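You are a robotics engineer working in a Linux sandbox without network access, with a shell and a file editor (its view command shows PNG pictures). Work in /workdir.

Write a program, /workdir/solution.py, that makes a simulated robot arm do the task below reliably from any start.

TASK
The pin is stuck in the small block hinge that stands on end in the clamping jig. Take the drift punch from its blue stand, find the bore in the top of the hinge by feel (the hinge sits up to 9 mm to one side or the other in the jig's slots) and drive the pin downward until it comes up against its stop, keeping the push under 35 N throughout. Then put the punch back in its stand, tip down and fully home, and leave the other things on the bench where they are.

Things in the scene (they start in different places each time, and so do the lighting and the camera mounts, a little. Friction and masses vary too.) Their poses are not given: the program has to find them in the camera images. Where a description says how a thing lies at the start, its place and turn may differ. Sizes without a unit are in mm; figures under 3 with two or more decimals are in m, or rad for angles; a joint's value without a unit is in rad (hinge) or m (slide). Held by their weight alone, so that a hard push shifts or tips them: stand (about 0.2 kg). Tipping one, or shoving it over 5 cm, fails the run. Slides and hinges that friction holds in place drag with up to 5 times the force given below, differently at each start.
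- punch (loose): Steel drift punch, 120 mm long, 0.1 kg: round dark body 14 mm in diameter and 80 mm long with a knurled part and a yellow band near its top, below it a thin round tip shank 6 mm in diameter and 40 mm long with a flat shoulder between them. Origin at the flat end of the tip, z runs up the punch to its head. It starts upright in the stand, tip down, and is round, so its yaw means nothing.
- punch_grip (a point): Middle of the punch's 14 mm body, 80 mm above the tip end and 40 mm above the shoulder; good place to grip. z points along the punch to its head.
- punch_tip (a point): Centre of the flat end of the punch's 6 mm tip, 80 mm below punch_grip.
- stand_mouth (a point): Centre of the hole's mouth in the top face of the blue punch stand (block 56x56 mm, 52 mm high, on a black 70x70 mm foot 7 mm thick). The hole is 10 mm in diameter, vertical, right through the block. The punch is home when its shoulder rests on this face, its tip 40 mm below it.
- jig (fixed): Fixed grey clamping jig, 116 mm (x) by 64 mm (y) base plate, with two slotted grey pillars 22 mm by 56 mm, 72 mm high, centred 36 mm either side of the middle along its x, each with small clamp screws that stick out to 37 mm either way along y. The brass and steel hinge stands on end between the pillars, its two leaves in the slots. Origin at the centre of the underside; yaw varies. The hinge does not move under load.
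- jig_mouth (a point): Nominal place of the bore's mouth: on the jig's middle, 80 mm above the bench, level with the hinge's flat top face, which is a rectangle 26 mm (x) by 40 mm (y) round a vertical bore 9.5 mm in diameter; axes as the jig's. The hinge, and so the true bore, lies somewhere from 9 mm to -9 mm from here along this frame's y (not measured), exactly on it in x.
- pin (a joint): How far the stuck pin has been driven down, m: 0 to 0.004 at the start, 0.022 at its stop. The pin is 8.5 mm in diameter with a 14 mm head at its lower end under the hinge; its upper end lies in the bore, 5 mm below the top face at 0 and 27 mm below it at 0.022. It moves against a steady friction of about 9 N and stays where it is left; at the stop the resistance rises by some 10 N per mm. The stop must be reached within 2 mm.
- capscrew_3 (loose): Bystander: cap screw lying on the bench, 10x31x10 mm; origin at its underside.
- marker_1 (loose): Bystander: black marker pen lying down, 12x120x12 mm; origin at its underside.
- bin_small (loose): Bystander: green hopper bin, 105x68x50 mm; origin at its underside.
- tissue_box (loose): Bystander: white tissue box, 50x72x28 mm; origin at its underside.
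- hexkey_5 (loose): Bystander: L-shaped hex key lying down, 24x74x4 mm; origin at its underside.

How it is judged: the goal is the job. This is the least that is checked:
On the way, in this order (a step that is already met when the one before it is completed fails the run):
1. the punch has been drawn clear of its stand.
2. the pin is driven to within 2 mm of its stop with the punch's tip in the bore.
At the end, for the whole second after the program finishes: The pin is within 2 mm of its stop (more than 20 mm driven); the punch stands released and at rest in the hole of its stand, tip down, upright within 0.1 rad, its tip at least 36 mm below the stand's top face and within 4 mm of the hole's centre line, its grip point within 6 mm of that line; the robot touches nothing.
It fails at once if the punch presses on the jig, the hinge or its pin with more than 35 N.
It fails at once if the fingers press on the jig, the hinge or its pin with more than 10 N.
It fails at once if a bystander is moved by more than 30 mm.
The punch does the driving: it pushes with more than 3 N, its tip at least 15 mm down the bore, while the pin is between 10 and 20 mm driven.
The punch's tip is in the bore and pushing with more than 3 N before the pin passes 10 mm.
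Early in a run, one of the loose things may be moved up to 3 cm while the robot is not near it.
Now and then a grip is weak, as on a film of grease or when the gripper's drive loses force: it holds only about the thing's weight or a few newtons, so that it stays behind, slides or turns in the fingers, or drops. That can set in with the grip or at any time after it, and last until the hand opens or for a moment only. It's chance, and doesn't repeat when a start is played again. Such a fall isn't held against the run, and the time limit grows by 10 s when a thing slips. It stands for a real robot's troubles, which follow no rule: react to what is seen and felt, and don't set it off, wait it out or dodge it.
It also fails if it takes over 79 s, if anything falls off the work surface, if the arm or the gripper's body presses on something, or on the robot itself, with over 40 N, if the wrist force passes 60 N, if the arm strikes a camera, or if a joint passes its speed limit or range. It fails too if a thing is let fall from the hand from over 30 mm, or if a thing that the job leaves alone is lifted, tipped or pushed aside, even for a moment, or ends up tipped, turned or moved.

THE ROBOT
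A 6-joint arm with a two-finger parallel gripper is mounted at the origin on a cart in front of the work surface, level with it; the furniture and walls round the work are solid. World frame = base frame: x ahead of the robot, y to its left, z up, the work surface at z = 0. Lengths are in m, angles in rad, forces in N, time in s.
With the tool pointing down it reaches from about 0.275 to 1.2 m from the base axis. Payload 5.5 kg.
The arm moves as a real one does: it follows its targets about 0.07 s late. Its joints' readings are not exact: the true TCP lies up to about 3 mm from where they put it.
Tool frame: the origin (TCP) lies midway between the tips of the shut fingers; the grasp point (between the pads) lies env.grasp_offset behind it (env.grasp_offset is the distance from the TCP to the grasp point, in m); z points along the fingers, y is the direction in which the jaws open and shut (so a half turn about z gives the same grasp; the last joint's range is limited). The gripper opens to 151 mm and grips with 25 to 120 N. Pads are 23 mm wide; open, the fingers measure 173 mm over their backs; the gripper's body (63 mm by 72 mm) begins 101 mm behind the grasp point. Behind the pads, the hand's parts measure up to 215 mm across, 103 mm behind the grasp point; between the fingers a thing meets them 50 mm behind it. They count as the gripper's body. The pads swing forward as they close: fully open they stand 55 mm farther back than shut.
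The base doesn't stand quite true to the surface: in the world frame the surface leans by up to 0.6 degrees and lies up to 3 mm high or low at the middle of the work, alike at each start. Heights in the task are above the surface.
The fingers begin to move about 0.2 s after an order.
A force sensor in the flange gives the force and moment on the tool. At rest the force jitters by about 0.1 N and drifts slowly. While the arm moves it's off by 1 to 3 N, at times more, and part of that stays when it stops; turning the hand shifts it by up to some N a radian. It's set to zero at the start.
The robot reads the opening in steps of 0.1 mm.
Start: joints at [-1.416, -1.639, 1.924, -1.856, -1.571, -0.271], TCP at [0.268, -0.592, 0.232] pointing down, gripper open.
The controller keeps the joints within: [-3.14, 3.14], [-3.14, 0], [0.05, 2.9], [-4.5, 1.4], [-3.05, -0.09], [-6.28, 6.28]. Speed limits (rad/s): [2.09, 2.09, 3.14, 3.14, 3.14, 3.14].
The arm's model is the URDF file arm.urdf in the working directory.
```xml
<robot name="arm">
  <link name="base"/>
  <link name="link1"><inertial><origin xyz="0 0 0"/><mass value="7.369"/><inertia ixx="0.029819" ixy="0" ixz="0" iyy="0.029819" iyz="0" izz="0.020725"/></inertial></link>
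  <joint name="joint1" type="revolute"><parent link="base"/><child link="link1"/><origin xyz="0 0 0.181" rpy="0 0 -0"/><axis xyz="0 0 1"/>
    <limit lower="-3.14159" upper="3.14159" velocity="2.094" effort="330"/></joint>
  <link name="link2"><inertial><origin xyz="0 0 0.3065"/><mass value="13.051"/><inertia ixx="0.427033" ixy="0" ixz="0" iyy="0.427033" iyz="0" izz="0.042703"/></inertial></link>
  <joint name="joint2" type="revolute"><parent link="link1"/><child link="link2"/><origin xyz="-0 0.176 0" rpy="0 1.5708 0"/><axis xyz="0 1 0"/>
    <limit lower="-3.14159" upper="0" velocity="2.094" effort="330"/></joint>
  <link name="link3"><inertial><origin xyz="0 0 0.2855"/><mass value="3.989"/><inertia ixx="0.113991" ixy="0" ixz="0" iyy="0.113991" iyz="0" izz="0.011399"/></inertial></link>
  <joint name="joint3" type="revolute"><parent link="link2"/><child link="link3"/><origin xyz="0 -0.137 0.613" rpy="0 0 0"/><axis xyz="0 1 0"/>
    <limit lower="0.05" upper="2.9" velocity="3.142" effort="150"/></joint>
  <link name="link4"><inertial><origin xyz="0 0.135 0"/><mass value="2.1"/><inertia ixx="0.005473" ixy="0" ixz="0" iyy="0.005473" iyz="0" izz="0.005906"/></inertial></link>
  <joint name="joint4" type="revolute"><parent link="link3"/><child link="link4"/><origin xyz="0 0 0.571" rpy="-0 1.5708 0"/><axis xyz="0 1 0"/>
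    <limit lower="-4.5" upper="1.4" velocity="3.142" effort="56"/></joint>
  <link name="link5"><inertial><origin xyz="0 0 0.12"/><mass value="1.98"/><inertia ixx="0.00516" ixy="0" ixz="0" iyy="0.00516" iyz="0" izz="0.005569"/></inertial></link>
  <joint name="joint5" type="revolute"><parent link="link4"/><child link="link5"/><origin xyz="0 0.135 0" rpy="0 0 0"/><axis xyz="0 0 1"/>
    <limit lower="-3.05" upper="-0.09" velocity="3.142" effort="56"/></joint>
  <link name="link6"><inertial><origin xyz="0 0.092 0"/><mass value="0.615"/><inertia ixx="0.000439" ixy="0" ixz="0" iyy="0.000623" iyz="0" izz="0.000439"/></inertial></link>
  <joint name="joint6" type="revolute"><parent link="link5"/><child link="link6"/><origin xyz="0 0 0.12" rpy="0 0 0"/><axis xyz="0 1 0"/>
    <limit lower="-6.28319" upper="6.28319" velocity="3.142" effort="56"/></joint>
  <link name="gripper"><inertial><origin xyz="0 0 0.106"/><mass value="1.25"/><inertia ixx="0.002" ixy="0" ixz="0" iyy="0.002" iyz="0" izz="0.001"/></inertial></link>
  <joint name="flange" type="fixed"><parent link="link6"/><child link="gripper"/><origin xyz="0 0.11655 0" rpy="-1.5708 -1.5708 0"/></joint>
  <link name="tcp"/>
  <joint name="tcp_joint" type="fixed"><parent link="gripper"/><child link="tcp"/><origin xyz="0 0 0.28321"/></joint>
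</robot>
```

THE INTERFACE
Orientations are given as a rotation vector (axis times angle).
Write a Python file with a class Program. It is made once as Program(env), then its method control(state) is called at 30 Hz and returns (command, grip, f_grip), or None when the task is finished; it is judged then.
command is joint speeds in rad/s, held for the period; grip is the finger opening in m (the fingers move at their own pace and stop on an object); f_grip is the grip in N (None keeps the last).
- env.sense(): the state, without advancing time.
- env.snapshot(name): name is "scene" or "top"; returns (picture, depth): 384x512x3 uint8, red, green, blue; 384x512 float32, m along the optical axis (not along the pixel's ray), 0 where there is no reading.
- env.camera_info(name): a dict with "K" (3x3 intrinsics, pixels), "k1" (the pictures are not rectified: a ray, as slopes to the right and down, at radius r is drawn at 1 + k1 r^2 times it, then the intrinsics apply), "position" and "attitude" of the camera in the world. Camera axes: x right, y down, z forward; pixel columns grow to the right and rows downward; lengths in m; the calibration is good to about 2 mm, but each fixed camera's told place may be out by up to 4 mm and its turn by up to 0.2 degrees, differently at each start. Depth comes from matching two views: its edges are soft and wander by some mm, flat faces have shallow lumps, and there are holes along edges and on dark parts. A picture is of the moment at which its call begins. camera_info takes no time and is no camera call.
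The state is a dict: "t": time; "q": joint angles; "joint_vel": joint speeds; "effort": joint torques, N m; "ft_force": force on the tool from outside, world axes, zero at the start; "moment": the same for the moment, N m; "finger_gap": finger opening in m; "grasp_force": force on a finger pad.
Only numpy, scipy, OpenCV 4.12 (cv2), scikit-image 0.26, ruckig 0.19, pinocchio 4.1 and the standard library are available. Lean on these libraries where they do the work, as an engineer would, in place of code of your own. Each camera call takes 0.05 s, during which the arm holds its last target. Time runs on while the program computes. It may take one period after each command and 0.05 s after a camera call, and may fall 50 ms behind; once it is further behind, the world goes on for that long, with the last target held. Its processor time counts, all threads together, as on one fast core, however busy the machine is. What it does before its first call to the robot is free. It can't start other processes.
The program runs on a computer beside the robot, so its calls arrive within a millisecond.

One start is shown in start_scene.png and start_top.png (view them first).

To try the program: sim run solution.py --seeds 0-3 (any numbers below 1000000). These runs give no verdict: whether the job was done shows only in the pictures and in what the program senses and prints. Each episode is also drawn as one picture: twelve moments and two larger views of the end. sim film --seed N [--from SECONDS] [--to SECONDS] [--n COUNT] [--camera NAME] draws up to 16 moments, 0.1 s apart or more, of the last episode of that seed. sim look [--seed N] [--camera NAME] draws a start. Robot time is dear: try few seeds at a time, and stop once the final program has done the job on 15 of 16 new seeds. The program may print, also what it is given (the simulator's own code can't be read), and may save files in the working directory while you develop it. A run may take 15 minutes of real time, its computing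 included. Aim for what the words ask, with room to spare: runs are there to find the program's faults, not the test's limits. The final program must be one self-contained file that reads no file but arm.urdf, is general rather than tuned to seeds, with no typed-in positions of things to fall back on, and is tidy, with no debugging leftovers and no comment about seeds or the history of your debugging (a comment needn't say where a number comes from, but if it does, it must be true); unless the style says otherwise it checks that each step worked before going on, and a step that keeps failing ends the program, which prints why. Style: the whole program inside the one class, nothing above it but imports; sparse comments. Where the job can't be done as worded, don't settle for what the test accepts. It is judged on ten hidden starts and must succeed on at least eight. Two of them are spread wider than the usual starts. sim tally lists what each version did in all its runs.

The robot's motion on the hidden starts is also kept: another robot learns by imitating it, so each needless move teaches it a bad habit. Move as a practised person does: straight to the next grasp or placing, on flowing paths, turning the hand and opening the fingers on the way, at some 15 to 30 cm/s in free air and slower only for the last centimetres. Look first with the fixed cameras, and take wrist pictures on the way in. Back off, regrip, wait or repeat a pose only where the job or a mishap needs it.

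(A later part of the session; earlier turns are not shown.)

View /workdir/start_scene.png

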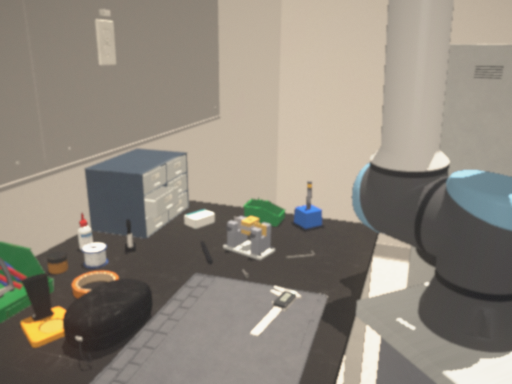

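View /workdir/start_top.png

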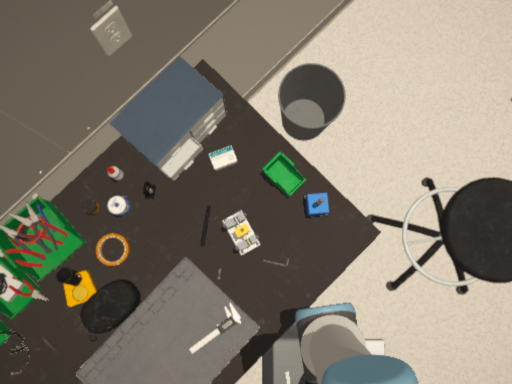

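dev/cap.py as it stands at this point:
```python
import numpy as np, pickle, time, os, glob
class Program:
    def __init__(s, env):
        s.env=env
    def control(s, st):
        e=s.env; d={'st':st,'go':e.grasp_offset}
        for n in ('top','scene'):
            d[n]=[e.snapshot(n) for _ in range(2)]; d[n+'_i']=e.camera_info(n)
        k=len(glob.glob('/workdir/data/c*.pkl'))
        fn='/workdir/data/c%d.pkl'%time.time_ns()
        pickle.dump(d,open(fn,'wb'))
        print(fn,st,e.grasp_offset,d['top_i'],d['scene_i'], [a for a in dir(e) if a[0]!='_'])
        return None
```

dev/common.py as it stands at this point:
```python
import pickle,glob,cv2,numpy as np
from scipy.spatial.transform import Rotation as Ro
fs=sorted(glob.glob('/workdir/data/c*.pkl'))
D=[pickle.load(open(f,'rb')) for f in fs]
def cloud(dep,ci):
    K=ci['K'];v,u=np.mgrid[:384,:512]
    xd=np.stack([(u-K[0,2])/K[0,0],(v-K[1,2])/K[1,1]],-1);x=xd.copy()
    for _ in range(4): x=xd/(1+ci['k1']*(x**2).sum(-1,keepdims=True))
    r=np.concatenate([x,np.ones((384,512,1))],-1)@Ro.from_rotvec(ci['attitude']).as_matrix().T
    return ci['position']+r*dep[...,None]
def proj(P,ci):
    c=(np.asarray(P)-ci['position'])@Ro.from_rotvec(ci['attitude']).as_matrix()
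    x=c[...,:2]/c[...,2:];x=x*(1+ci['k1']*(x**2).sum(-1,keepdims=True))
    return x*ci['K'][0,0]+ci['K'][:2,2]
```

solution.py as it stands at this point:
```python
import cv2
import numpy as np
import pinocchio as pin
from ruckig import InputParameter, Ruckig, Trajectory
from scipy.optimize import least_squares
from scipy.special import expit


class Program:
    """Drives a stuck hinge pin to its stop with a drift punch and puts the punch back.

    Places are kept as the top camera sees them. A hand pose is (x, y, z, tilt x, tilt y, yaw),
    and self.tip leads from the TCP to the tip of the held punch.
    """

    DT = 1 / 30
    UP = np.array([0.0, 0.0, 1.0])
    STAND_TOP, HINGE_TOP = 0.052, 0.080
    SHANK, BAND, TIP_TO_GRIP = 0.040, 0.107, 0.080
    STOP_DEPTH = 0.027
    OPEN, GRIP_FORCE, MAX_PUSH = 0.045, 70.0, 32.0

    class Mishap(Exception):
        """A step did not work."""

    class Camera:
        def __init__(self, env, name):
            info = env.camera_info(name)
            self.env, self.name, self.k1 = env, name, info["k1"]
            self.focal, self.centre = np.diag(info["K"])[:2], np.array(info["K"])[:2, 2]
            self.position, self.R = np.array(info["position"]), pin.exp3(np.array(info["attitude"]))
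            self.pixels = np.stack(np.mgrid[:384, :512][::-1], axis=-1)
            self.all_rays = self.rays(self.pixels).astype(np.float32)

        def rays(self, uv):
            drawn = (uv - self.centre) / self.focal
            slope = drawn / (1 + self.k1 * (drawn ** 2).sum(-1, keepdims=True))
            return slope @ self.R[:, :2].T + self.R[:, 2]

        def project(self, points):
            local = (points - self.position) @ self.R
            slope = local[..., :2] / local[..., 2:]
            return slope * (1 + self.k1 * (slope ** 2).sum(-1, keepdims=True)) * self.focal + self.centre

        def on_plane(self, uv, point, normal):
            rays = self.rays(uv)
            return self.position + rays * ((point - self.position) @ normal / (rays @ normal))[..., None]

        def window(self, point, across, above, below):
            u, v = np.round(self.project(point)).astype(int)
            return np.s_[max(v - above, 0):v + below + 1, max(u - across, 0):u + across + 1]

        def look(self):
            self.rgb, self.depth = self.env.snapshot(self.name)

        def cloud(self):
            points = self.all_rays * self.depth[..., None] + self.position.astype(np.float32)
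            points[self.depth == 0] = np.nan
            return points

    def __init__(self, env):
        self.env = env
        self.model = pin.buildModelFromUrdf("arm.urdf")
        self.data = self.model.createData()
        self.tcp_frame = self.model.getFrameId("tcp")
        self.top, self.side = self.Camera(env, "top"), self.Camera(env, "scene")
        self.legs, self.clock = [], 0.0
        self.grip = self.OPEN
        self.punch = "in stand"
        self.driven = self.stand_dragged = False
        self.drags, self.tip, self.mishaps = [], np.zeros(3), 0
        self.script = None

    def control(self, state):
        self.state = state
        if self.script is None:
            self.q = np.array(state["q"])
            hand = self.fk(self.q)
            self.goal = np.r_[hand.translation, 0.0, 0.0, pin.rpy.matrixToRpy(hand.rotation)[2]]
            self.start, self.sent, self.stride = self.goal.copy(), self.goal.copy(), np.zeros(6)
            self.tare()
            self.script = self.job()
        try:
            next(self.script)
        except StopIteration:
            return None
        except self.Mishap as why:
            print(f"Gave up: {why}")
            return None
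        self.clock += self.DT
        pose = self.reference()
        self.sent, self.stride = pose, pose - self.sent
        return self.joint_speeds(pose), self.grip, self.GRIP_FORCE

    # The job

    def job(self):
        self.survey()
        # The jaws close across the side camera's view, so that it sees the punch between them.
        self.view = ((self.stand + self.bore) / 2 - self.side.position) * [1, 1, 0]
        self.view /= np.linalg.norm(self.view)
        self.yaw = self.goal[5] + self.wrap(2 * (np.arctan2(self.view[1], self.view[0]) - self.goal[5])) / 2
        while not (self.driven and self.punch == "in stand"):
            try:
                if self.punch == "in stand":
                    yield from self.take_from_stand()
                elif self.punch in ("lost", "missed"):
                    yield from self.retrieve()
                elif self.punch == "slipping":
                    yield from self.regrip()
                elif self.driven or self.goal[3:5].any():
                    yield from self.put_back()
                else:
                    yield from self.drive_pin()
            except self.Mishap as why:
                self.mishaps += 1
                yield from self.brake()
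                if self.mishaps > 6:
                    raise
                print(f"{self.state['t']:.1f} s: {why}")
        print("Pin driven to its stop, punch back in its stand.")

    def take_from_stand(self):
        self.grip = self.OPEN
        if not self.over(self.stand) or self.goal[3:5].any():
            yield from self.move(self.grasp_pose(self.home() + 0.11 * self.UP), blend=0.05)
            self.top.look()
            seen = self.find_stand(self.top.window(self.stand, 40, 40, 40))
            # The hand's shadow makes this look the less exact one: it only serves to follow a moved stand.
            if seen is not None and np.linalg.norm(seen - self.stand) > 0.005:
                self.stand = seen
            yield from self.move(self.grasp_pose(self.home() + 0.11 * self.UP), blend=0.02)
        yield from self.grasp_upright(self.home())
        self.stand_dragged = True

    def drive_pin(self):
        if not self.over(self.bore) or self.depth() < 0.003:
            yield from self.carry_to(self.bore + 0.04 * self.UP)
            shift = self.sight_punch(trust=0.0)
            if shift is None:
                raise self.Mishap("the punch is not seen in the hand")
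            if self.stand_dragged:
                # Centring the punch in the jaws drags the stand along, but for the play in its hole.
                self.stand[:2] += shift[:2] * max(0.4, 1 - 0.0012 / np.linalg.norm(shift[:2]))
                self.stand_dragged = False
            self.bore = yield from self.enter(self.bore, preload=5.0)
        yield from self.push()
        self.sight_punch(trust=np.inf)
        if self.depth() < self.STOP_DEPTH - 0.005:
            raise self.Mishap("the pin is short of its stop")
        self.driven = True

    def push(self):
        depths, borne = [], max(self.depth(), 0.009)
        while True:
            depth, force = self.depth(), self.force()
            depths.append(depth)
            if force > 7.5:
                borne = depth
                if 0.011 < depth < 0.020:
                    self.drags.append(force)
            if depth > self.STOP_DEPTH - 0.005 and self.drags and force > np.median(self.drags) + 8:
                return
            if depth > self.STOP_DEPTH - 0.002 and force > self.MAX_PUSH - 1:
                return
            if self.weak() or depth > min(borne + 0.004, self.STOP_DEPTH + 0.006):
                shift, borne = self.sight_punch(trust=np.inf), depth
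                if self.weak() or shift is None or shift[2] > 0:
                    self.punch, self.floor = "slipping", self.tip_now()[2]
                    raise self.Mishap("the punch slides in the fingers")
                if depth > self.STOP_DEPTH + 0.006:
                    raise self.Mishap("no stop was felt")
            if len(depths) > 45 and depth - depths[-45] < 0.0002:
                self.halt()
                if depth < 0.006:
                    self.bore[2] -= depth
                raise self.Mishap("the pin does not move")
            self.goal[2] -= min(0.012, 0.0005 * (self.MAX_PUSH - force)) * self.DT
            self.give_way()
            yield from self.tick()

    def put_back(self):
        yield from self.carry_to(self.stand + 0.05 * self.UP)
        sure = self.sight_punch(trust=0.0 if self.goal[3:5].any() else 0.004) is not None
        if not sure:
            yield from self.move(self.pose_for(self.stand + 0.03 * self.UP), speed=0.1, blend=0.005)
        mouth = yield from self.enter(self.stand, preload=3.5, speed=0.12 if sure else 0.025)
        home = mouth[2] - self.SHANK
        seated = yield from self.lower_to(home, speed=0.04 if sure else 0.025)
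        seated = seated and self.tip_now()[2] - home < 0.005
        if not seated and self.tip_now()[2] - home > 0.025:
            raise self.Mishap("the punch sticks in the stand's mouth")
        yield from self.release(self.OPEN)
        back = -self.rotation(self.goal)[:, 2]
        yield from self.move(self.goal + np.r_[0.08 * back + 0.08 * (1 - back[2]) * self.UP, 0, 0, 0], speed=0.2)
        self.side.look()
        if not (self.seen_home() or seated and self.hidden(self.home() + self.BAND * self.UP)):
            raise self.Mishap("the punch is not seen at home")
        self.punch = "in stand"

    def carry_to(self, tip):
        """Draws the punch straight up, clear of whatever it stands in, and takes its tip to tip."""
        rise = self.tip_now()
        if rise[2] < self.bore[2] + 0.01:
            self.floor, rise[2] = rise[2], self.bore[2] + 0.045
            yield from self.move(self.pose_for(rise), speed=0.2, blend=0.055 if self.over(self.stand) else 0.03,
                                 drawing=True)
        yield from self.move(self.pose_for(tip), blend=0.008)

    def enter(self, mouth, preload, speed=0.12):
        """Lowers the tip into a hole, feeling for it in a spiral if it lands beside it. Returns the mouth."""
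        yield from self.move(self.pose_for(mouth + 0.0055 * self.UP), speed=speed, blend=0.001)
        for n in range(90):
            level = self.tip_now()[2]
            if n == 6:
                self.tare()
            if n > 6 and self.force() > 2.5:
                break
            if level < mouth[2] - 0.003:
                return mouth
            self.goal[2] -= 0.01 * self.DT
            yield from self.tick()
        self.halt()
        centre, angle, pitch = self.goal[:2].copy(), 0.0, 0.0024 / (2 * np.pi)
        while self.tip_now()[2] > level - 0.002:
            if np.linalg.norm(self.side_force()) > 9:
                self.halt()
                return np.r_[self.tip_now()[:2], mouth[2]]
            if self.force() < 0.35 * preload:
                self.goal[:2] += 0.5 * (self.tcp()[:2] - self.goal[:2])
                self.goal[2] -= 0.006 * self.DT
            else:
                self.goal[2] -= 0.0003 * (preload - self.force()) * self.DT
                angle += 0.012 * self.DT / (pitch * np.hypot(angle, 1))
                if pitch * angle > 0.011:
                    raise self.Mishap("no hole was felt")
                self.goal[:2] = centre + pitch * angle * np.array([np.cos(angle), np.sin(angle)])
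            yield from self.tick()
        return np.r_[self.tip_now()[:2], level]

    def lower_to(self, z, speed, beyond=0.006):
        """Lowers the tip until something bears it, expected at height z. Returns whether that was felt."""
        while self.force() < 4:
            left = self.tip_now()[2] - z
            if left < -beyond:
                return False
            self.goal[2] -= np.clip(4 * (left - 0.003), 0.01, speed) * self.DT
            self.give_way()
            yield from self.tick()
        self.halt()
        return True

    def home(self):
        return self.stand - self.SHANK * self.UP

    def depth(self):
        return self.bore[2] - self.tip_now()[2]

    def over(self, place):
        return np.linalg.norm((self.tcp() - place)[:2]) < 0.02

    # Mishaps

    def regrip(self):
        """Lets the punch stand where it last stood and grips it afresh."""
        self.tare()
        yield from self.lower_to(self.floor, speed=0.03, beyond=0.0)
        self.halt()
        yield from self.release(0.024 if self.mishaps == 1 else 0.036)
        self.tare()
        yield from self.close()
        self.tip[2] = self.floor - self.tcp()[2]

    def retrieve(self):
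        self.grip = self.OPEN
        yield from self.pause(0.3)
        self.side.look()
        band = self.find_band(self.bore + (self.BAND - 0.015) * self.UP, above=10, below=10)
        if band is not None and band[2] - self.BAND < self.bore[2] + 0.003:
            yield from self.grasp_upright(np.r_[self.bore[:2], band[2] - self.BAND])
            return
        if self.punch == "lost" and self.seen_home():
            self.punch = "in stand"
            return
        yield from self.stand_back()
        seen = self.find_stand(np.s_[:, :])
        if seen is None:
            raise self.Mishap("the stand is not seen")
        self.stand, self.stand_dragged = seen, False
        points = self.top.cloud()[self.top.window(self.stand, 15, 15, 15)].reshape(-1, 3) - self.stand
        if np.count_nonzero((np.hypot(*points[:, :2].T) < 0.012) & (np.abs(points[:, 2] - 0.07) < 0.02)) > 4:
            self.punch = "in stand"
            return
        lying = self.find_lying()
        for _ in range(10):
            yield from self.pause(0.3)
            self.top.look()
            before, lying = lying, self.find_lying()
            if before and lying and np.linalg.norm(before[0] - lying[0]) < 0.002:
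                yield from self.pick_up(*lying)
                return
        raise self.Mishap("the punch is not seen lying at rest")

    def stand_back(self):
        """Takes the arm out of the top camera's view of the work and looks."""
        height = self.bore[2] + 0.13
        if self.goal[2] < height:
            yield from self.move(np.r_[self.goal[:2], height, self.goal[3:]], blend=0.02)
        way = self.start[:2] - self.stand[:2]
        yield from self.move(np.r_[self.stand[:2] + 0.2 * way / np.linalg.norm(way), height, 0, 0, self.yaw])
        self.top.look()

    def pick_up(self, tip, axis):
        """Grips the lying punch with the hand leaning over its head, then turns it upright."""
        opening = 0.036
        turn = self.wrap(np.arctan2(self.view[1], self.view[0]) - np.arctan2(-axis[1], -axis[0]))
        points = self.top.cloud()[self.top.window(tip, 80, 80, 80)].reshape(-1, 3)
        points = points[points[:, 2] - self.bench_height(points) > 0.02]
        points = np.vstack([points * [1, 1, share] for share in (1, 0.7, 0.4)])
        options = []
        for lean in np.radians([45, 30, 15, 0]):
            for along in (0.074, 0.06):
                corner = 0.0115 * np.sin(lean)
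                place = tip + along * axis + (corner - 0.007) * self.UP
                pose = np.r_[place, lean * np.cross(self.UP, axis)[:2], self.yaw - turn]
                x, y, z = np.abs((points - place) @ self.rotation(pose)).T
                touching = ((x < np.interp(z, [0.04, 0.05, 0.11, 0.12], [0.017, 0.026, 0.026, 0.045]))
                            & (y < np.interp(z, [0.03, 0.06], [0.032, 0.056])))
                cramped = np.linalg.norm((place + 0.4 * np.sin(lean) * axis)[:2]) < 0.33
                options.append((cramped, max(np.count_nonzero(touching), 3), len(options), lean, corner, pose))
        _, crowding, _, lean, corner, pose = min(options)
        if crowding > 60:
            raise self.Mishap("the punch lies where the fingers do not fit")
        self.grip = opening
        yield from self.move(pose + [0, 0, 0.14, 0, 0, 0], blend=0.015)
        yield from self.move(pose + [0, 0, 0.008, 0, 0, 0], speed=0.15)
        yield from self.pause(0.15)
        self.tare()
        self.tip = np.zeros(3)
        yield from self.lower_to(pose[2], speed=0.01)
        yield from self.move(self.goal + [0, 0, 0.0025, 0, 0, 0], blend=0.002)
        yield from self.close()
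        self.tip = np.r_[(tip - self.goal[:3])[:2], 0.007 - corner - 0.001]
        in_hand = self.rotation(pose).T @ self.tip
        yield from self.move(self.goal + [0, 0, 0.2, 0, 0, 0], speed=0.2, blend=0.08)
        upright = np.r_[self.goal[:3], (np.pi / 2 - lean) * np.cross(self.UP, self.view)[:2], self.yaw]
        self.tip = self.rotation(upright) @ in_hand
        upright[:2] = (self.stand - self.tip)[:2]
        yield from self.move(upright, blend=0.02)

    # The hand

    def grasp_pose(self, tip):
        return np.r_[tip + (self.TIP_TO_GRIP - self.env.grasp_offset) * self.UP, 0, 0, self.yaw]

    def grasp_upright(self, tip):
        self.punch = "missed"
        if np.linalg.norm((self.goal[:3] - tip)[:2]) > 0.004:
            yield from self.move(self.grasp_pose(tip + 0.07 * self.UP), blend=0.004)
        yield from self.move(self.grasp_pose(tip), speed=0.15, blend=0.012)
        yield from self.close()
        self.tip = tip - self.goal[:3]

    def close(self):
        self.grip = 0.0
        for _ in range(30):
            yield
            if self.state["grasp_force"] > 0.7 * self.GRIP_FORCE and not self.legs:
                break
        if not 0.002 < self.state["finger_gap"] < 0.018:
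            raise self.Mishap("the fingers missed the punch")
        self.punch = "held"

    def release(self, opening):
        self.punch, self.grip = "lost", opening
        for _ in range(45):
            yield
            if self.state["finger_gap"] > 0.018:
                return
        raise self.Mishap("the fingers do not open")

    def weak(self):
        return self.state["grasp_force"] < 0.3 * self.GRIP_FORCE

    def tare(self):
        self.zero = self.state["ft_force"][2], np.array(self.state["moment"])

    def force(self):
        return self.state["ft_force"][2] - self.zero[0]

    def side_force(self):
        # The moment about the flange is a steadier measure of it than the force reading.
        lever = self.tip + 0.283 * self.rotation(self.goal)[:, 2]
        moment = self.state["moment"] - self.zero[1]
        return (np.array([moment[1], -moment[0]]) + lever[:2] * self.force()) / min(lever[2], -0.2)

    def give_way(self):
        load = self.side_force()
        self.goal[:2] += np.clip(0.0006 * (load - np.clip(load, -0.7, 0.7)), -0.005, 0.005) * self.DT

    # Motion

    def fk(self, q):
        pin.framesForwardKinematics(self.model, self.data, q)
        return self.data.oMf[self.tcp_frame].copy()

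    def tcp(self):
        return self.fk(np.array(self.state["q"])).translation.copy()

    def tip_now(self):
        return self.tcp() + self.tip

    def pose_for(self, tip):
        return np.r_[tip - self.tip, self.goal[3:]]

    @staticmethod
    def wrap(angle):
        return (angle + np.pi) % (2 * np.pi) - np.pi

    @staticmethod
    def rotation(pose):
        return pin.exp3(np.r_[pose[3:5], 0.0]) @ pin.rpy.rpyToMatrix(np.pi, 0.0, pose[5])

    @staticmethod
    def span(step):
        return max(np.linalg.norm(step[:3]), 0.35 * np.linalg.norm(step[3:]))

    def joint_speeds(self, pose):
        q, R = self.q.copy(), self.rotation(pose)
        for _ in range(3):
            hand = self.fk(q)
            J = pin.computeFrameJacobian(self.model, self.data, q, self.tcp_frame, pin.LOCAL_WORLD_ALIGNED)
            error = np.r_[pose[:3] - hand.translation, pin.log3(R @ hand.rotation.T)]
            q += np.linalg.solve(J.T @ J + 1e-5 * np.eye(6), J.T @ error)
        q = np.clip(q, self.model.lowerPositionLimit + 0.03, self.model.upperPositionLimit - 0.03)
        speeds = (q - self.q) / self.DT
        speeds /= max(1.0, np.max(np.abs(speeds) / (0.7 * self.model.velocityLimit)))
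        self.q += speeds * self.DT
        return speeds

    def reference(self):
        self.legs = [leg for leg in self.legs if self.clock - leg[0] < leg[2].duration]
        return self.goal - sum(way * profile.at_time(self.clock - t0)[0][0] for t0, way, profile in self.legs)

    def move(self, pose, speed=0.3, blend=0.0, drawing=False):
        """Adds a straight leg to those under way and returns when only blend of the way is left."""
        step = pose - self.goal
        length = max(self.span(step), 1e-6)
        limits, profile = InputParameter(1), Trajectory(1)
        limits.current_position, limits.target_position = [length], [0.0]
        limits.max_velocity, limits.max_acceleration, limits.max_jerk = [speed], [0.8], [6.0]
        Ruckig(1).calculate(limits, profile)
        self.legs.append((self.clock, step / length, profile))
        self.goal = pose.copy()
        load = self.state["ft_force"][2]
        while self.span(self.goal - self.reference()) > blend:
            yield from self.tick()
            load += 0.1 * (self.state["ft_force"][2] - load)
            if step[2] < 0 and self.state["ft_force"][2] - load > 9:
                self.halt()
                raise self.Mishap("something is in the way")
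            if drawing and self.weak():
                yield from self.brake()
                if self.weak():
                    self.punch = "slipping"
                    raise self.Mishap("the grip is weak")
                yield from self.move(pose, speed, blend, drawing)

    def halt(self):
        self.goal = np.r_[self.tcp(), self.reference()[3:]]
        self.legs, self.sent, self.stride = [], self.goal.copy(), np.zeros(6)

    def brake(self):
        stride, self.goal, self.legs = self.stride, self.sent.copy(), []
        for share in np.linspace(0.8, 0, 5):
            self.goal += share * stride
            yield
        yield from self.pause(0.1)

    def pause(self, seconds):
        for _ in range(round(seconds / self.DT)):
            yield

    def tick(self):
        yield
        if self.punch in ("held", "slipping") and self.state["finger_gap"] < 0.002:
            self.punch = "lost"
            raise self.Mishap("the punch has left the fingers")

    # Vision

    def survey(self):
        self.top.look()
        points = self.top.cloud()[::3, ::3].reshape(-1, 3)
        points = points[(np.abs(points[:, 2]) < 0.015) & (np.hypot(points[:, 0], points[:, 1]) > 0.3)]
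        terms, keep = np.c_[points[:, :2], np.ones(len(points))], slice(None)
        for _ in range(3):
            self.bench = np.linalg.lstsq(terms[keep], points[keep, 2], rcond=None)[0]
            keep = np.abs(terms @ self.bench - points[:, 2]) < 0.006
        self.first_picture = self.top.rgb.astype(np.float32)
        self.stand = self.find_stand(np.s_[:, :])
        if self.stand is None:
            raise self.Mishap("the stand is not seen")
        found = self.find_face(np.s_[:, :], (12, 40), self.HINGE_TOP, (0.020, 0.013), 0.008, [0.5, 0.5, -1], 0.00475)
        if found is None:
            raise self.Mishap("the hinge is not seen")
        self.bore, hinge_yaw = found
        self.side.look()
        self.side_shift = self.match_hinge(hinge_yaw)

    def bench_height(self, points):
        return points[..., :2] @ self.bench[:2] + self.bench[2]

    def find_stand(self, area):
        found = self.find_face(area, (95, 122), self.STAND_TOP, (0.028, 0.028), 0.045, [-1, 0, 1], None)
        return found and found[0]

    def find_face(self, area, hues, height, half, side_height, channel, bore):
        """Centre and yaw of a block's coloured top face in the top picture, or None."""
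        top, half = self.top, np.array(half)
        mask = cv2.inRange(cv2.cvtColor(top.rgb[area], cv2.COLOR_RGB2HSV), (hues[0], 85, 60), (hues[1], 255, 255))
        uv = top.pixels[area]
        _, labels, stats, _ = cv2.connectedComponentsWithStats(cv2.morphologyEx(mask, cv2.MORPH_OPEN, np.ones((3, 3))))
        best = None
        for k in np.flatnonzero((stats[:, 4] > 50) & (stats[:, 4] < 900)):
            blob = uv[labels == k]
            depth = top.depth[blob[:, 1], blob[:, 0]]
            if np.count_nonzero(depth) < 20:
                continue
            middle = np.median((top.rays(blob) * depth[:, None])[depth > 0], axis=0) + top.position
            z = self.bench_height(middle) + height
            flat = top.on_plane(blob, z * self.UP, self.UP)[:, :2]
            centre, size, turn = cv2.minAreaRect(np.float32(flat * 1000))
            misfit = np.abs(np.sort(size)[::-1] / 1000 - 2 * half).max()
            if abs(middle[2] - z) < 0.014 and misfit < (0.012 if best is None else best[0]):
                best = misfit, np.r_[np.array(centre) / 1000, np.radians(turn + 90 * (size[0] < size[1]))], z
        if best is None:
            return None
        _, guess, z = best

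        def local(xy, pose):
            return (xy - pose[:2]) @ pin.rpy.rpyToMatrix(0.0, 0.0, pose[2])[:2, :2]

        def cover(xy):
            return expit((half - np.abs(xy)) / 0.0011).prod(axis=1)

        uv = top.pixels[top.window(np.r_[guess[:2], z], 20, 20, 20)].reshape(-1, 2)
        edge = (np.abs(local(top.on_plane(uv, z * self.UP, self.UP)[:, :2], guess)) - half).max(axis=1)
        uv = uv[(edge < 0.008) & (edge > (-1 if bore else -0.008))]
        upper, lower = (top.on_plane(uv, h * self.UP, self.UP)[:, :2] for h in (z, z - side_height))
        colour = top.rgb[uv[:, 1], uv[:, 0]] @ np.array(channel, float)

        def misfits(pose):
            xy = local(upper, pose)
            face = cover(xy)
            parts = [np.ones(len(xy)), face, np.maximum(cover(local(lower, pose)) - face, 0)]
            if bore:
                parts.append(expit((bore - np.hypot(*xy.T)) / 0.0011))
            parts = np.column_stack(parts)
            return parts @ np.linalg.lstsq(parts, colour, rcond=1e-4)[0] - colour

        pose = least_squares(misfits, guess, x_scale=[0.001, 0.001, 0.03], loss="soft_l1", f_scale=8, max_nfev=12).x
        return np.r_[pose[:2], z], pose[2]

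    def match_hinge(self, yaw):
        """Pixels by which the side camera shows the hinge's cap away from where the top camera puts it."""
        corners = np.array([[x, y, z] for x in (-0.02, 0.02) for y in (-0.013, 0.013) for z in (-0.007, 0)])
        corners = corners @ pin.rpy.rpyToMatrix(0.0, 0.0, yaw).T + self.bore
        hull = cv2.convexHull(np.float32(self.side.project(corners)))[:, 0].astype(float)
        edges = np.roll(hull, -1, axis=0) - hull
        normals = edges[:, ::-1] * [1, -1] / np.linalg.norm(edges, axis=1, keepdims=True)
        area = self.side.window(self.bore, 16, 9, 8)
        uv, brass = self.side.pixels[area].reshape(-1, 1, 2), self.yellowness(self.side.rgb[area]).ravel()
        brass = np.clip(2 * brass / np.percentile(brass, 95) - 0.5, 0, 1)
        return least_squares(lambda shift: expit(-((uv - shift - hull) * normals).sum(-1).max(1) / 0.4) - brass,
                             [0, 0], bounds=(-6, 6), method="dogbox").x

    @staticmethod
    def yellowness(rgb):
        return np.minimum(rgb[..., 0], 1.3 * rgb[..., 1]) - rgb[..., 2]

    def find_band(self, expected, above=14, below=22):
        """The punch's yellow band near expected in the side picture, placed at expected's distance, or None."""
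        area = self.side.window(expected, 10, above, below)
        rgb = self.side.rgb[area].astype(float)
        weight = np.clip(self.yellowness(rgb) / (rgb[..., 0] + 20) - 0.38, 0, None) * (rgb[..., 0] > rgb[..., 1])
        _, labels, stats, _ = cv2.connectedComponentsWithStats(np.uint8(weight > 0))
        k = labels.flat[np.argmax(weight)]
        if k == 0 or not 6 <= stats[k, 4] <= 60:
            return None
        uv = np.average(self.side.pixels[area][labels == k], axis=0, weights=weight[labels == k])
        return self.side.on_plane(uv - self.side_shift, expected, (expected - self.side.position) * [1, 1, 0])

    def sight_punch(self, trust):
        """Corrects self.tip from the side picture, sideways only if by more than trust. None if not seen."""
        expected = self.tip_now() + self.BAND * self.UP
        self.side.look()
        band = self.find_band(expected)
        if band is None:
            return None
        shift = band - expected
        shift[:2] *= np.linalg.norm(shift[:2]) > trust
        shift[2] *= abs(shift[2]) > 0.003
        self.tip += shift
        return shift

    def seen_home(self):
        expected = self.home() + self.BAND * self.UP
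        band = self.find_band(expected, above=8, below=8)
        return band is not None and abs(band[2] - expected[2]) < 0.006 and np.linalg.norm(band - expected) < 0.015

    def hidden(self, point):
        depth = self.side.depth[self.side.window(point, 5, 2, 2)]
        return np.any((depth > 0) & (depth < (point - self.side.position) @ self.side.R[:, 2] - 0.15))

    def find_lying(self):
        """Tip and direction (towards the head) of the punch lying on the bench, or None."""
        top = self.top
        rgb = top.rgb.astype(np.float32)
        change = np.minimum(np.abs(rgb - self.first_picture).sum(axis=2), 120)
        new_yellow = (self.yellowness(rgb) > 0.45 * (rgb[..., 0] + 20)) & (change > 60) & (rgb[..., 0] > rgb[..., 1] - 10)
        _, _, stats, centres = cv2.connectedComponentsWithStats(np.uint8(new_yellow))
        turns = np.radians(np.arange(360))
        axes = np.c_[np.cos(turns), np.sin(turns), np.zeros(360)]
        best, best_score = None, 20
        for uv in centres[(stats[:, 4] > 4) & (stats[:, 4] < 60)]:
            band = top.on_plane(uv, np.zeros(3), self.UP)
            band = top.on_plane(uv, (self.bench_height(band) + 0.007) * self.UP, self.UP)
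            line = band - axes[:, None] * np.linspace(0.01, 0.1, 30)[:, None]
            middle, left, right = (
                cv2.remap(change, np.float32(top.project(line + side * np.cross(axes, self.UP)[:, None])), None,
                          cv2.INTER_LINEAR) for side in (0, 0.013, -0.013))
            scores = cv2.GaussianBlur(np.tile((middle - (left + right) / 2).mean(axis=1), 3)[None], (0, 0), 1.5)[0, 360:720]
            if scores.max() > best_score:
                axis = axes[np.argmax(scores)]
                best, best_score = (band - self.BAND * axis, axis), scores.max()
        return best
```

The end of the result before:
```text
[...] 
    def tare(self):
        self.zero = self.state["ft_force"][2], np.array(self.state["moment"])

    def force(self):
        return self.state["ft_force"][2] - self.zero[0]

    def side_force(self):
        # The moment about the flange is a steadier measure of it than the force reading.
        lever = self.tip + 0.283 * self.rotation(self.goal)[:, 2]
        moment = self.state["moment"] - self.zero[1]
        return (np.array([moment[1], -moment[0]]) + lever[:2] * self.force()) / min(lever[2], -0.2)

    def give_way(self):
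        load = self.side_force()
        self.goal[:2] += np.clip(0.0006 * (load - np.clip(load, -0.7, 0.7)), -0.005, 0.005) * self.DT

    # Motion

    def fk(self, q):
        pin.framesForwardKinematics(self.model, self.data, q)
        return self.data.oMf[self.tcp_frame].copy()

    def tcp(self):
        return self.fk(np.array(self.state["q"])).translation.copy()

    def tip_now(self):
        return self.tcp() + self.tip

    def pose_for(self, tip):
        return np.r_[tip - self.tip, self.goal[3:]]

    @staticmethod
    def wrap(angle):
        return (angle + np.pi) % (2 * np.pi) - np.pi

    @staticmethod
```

```bash
cd /workdir; mkdir -p data/old; mv data/c*.pkl data/old/; sim run dev/cap.py --seeds 106,123,103,116 >/dev/null; cat > dev/off_env.py <<'E'
from common import *
import sys; sys.path.insert(0,'/workdir')
from solution import Program
class Env:
    grasp_offset=.018
    def __init__(s,d): s.d=d
    def camera_info(s,n): return s.d[n+'_i']
    def snapshot(s,n): return s.d[n][0]
if __name__=='__main__':
  t=[]
  for d in D:
    p=Program(Env(d))
    try: p.survey(); print(p.stand,p.side_shift)
    except Exception as e: print(e)
    im=d['top'][0][0];h=cv2.cvtColor(im,cv2.COLOR_RGB2HSV);m=cv2.inRange(h,(95,85,60),(122,255,255))
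    t.append(np.vstack([im[...,::-1],np.dstack([m]*3),d['scene'][0][0][...,::-1]]))
  cv2.imwrite('pics/a.png',np.hstack(t))
E
python dev/off_env.py
```

View /workdir/pics/a.png

```text
[ 0.44597689 -0.05375868  0.04979321] [ 0.75541984 -1.62917017]
the stand is not seen
[0.45895369 0.11989698 0.05296291] [ 4.9842106  -0.37845788]
the stand is not seen
```

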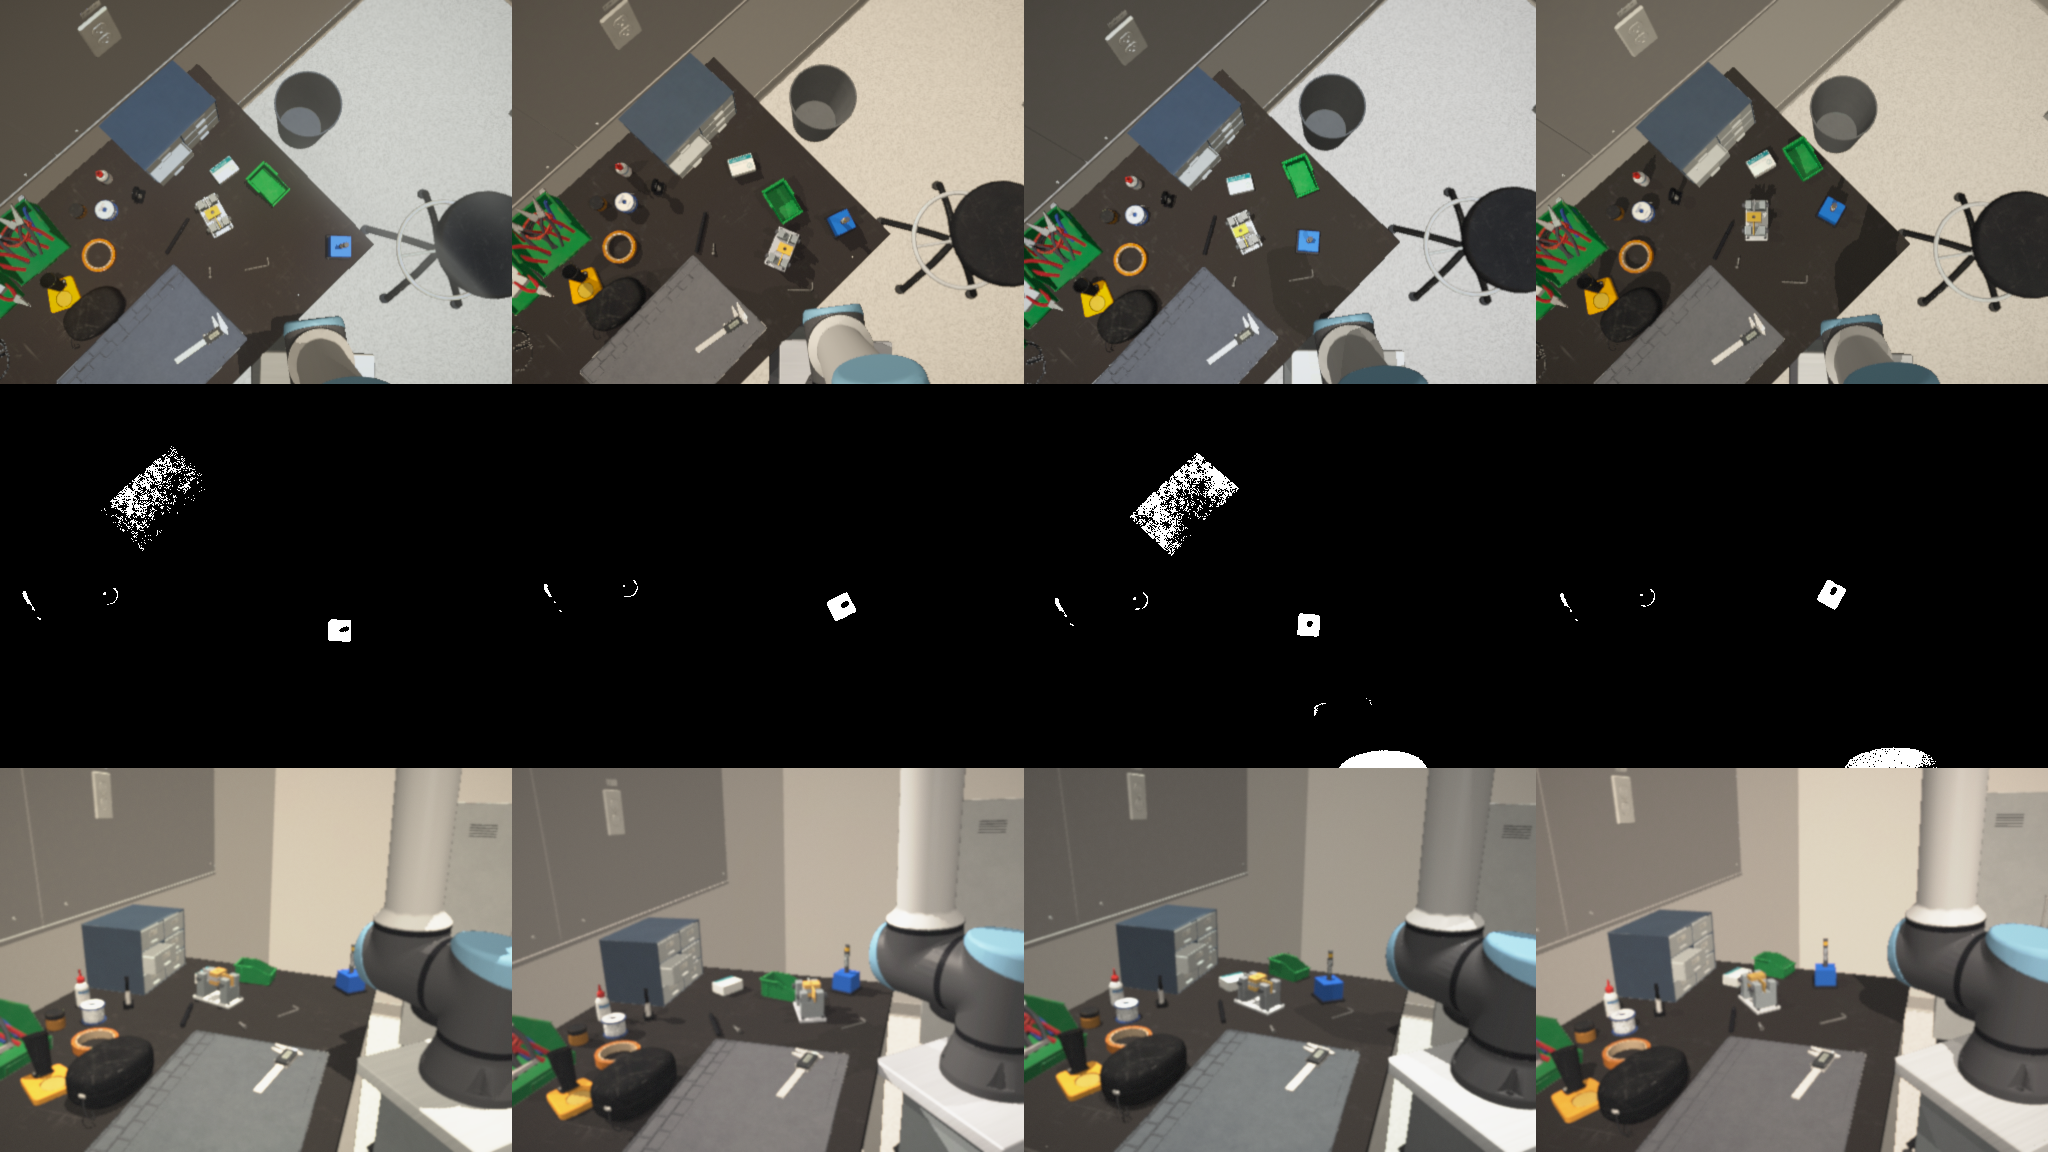

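```bash
cd /workdir; cat > dev/e4.py <<'E'
exec(open('dev/ed.py').read())
rep('''            misfit = np.abs(np.sort(size)[::-1] / 1000 - 2 * half).max()
            if abs(middle[2] - z) < 0.014 and misfit < (0.012 if best is None else best[0]):
''','''            excess = np.sort(size)[::-1] / 1000 - 2 * half
            # Side faces and blur make the blob larger than the face.
            misfit = np.abs(excess - 0.008).max()
            if abs(middle[2] - z) < 0.016 and misfit < (0.018 if best is None else best[0]):
''')
between("        _, guess, z = best","    def match_hinge",'''        _, pose, z = best
        for _ in range(2):
            pose = self.fit_face(pose, z, half, side_height, channel, bore)
        return np.r_[pose[:2], z], pose[2]

    def fit_face(self, guess, z, half, side_height, channel, bore):
        """Fits a blurred drawing of the block to one colour channel round its outline."""
        top = self.top

        def local(xy, pose):
            return (xy - pose[:2]) @ pin.rpy.rpyToMatrix(0.0, 0.0, pose[2])[:2, :2]

        def cover(xy):
            return expit((half - np.abs(xy)) / 0.0011).prod(axis=1)

        uv = top.pixels[top.window(np.r_[guess[:2], z], 20, 20, 20)].reshape(-1, 2)
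        edge = (np.abs(local(top.on_plane(uv, z * self.UP, self.UP)[:, :2], guess)) - half).max(axis=1)
        uv = uv[(edge < 0.008) & (edge > (-1 if bore else -0.008))]
        upper, lower = (top.on_plane(uv, h * self.UP, self.UP)[:, :2] for h in (z, z - side_height))
        colour = top.rgb[uv[:, 1], uv[:, 0]] @ np.array(channel, float)

        def misfits(pose):
            xy = local(upper, pose)
            face = cover(xy)
            parts = [np.ones(len(xy)), face, np.maximum(cover(local(lower, pose)) - face, 0)]
            if bore:
                parts.append(expit((bore - np.hypot(*xy.T)) / 0.0011))
            parts = np.column_stack(parts)
            return parts @ np.linalg.lstsq(parts, colour, rcond=1e-4)[0] - colour

        return least_squares(misfits, guess, x_scale=[0.001, 0.001, 0.03], loss="soft_l1", f_scale=8, max_nfev=7).x

''')
rep("bounds=(-6, 6)","bounds=(-8, 8)")
rep("window(self.bore, 16, 9, 8)","window(self.bore, 18, 10, 9)")
rep('''        self.survey()
        # The jaws''','''        for _ in range(3):
            if self.survey():
                break
        else:
            raise self.Mishap("the stand or the hinge is not seen")
        # The jaws''')
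rep('''        if self.stand is None:
            raise self.Mishap("the stand is not seen")
''','')
rep('''        if found is None:
            raise self.Mishap("the hinge is not seen")
''','''        if self.stand is None or found is None:
            return False
''')
rep('''self.match_hinge(hinge_yaw)
''','''self.match_hinge(hinge_yaw)
        return True
''')
rep('''    def survey(self):
''','''    def survey(self):
        """Finds the bench, the stand and the bore. Returns whether it did."""
''')
rep("""        if not seated and self.tip_now()[2] - home > 0.025:""","""        if self.tip_now()[2] - home > 0.025:""")
rep("        for n in range(90):\n            level = self.tip_now()[2]\n            if n == 6:\n","        for n in range(90):\n            level = self.tip_now()[2]\n            if n == 6:  # the arm has settled into its creep\n")
rep("        self.script = None\n","        self.script = None\n")
rep('''    and self.tip leads from the TCP to the tip of the held punch.
''','''    and self.tip leads from the TCP to the tip of the held punch. The steps are generators that
    yield once per control period; self.punch says where the punch is, and so which step is next.
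''')
save()
E
python dev/e4.py; cat > dev/chk.py <<'E'
from off_env import *
import time,re
src=open('solution.py').read().replace("            if abs(middle[2] - z) < 0.016","            LOG.append((height,excess,middle[2]-z))\n            if abs(middle[2] - z) < 0.016")
LOG=[];exec(src)
S=[(d,None) for d in D]+[(pickle.load(open(f,'rb')),None) for f in glob.glob('data/old/*.pkl')]
for f in glob.glob('data/r*.pkl'):
    log,pics=pickle.load(open(f,'rb'))
    S.append(({'top':[pics[0][2]],'top_i':pics[0][3],'scene':[pics[1][2]],'scene_i':pics[1][3]},(log,pics)))
for d,r in S:
    p=Program(Env(d));LOG.clear();t=time.time();ok=p.survey();t=time.time()-t
    o=[(h,(e*1000).round().tolist(),round(z*1000)) for h,e,z in LOG if abs(z)<.03]
    x=''
    if r:
        p.top.rgb,p.top.depth=r[1][2][2];t2=time.time();s2=p.find_stand(p.top.window(p.stand,40,40,40))
        x=((p.stand-r[0][3]['stand'])[:2]*1000).round(1),((p.bore-r[0][3]['bore'])[:2]*1000).round(1),None if s2 is None else round(1000*np.linalg.norm(s2-p.stand),1),round(time.time()-t2,3)
    print(ok,round(t,2),o,p.side_shift.round(1),*x)
E
python dev/chk.py
```

```text
True 0.07 [(0.052, [6.0, 5.0], -4), (0.08, [-1.0, 6.0], -3)] [ 0.7 -1.6]
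True 0.05 [(0.052, [12.0, 6.0], -3), (0.08, [1.0, 2.0], -6)] [2.8 0.5]
True 0.04 [(0.052, [-15.0, -44.0], -9), (0.052, [6.0, 6.0], -4), (0.08, [-0.0, 4.0], -3)] [ 5.  -0.4]
True 0.03 [(0.052, [13.0, 6.0], -4), (0.08, [1.0, 5.0], -6)] [-1.7 -2.1]
True 0.04 [(0.052, [-16.0, -44.0], -9), (0.052, [7.0, 5.0], -2), (0.08, [1.0, -0.0], -6)] [-0.9 -0.5]
True 0.04 [(0.052, [5.0, 1.0], -4), (0.08, [-0.0, 2.0], -6)] [-1.3 -1.1]
True 0.03 [(0.052, [10.0, 6.0], -2), (0.08, [7.0, 4.0], -7)] [2.5 1.3]
True 0.05 [(0.052, [6.0, 2.0], -3), (0.08, [-2.0, 3.0], -3)] [0.9 2.2]
True 0.05 [(0.052, [-16.0, -44.0], -9), (0.052, [8.0, 5.0], -1), (0.08, [0.0, 1.0], -4)] [-1.2 -1.5]
True 0.05 [(0.052, [7.0, 5.0], -2), (0.08, [-0.0, 8.0], -4)] [1.4 0.8]
True 0.04 [(0.052, [-16.0, -44.0], -7), (0.052, [11.0, 6.0], -3), (0.08, [-2.0, 4.0], -6)] [-1.2 -1.7]
True 0.05 [(0.052, [10.0, 6.0], -4), (0.08, [7.0, 6.0], -5)] [-0.3  3. ]
True 0.04 [(0.052, [6.0, 5.0], -4), (0.08, [-1.0, 2.0], -4)] [-2.1 -1. ]
True 0.04 [(0.052, [7.0, 6.0], -2), (0.08, [-0.0, 5.0], -6)] [ 0.8 -0.6]
True 0.04 [(0.052, [8.0, 7.0], -3), (0.08, [2.0, 10.0], -4)] [ 1.2 -0.3]
True 0.04 [(0.052, [8.0, 7.0], -4), (0.08, [0.0, 4.0], -4)] [-1.2  0.4]
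True 0.04 [(0.052, [-16.0, -44.0], -9), (0.052, [8.0, 5.0], -1), (0.08, [0.0, 1.0], -4)] [-1.2 -1.5] [ 0. -0.] [0. 0.] 0.7 0.01
True 0.03 [(0.052, [-16.0, -44.0], -9), (0.052, [7.0, 6.0], -3), (0.08, [-1.0, 3.0], -3)] [-1.7  0.3] [-0.  0.] [ 0. -0.] 1.1 0.009
True 0.04 [(0.052, [6.0, 2.0], -3), (0.08, [-2.0, 3.0], -3)] [0.9 2.2] [ 0. -0.] [ 0. -0.] 0.3 0.01
True 0.04 [(0.052, [7.0, 6.0], -2), (0.08, [-0.0, 5.0], -6)] [ 0.8 -0.6] [ 0. -0.] [0. 0.] 3.5 0.01
True 0.03 [(0.052, [10.0, 6.0], -2), (0.08, [7.0, 4.0], -7)] [2.5 1.3] [ 0. -0.] [-0. -0.] 0.0 0.008
True 0.03 [(0.052, [8.0, 7.0], -3), (0.08, [2.0, 10.0], -4)] [ 1.2 -0.3] [ 0.  -0.1] [0. 0.] 0.5 0.01
True 0.04 [(0.052, [7.0, 5.0], -3), (0.08, [-0.0, 6.0], -4)] [-1.1  2. ] [ 0. -0.] [ 0. -0.] 0.6 0.009
True 0.04 [(0.052, [10.0, 6.0], -4), (0.08, [7.0, 6.0], -5)] [-0.3  3. ] [ 0. -0.] [ 0. -0.] 0.0 0.009
True 0.04 [(0.052, [7.0, 6.0], -2), (0.08, [2.0, 8.0], -8)] [ 1.6 -0.3] [ 0. -0.] [-0. -0.] 0.1 0.01
True 0.04 [(0.052, [8.0, 5.0], -4), (0.052, [-16.0, -44.0], -12), (0.08, [4.0, 6.0], -5)] [2.4 1.4] [ 0.1 -0.1] [0. 0.] 0.3 0.009
True 0.03 [(0.052, [11.0, 4.0], -6), (0.08, [-0.0, 2.0], -7)] [0.1 0.4] [-0.  0.] [ 0. -0.] 0.2 0.008
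True 0.03 [(0.052, [8.0, 5.0], -3), (0.08, [1.0, 6.0], -5)] [0.7 0.1] [ 0. -0.] [ 0. -0.] 0.6 0.01
True 0.03 [(0.052, [7.0, 5.0], -2), (0.08, [1.0, 4.0], -4)] [0.5 0.7] [ 0. -0.] [0. 0.] 0.6 0.008
True 0.04 [(0.052, [9.0, 3.0], -4), (0.08, [-1.0, -1.0], -5)] [0.1 4.2] [0.  0.1] [0. 0.] 0.1 0.009
True 0.03 [(0.052, [6.0, 5.0], -4), (0.08, [-1.0, 2.0], -4)] [-2.1 -1. ] [ 0. -0.] [0. 0.] 0.7 0.009
True 0.04 [(0.052, [7.0, 5.0], -3), (0.08, [-2.0, 4.0], -2)] [-1.5 -0.7] [ 0.1 -0.1] [ 0. -0.] 1.7 0.01
True 0.04 [(0.052, [7.0, 5.0], -2), (0.08, [-0.0, 8.0], -4)] [1.4 0.8] [ 0. -0.] [0. 0.] 0.1 0.009
True 0.03 [(0.052, [4.0, -2.0], -3), (0.08, [-1.0, -1.0], -2)] [0.2 0.1] [-0.   0.1] [0. 0.] 1.4 0.009
True 0.03 [(0.052, [-16.0, -44.0], -7), (0.052, [11.0, 6.0], -3), (0.08, [-2.0, 4.0], -6)] [-1.2 -1.7] [ 0.1 -0. ] [0. 0.] 0.0 0.009
True 0.03 [(0.052, [9.0, 5.0], -4), (0.08, [-1.0, 2.0], -4)] [ 1.1 -0.1] [ 0. -0.] [0. 0.] 2.5 0.009
True 0.03 [(0.052, [-16.0, -44.0], -9), (0.052, [7.0, 5.0], -2), (0.08, [1.0, -0.0], -6)] [-0.9 -0.5] [ 0. -0.] [ 0. -0.] 0.1 0.01
True 0.03 [(0.052, [7.0, 5.0], -4), (0.08, [-0.0, 4.0], -4)] [1.6 0.2] [ 0. -0.] [ 0. -0.] 0.6 0.01
True 0.04 [(0.052, [5.0, 1.0], -4), (0.08, [-0.0, 2.0], -6)] [-1.3 -1.1] [ 0.1 -0. ] [ 0. -0.] 0.2 0.009
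True 0.04 [(0.052, [10.0, 5.0], -3), (0.08, [6.0, 8.0], -5)] [-0.9  1.8] [ 0. -0.] [0. 0.] 0.5 0.01
True 0.04 [(0.052, [9.0, 6.0], -3), (0.052, [-16.0, -44.0], -11), (0.08, [-4.0, -1.0], -4)] [ 0.7 -2.4] [ 0.1 -0. ] [ 0. -0.] 0.1 0.009
True 0.03 [(0.052, [8.0, 7.0], -4), (0.08, [0.0, 4.0], -4)] [-1.2  0.4] [ 0. -0.] [ 0. -0.] 0.0 0.008
```

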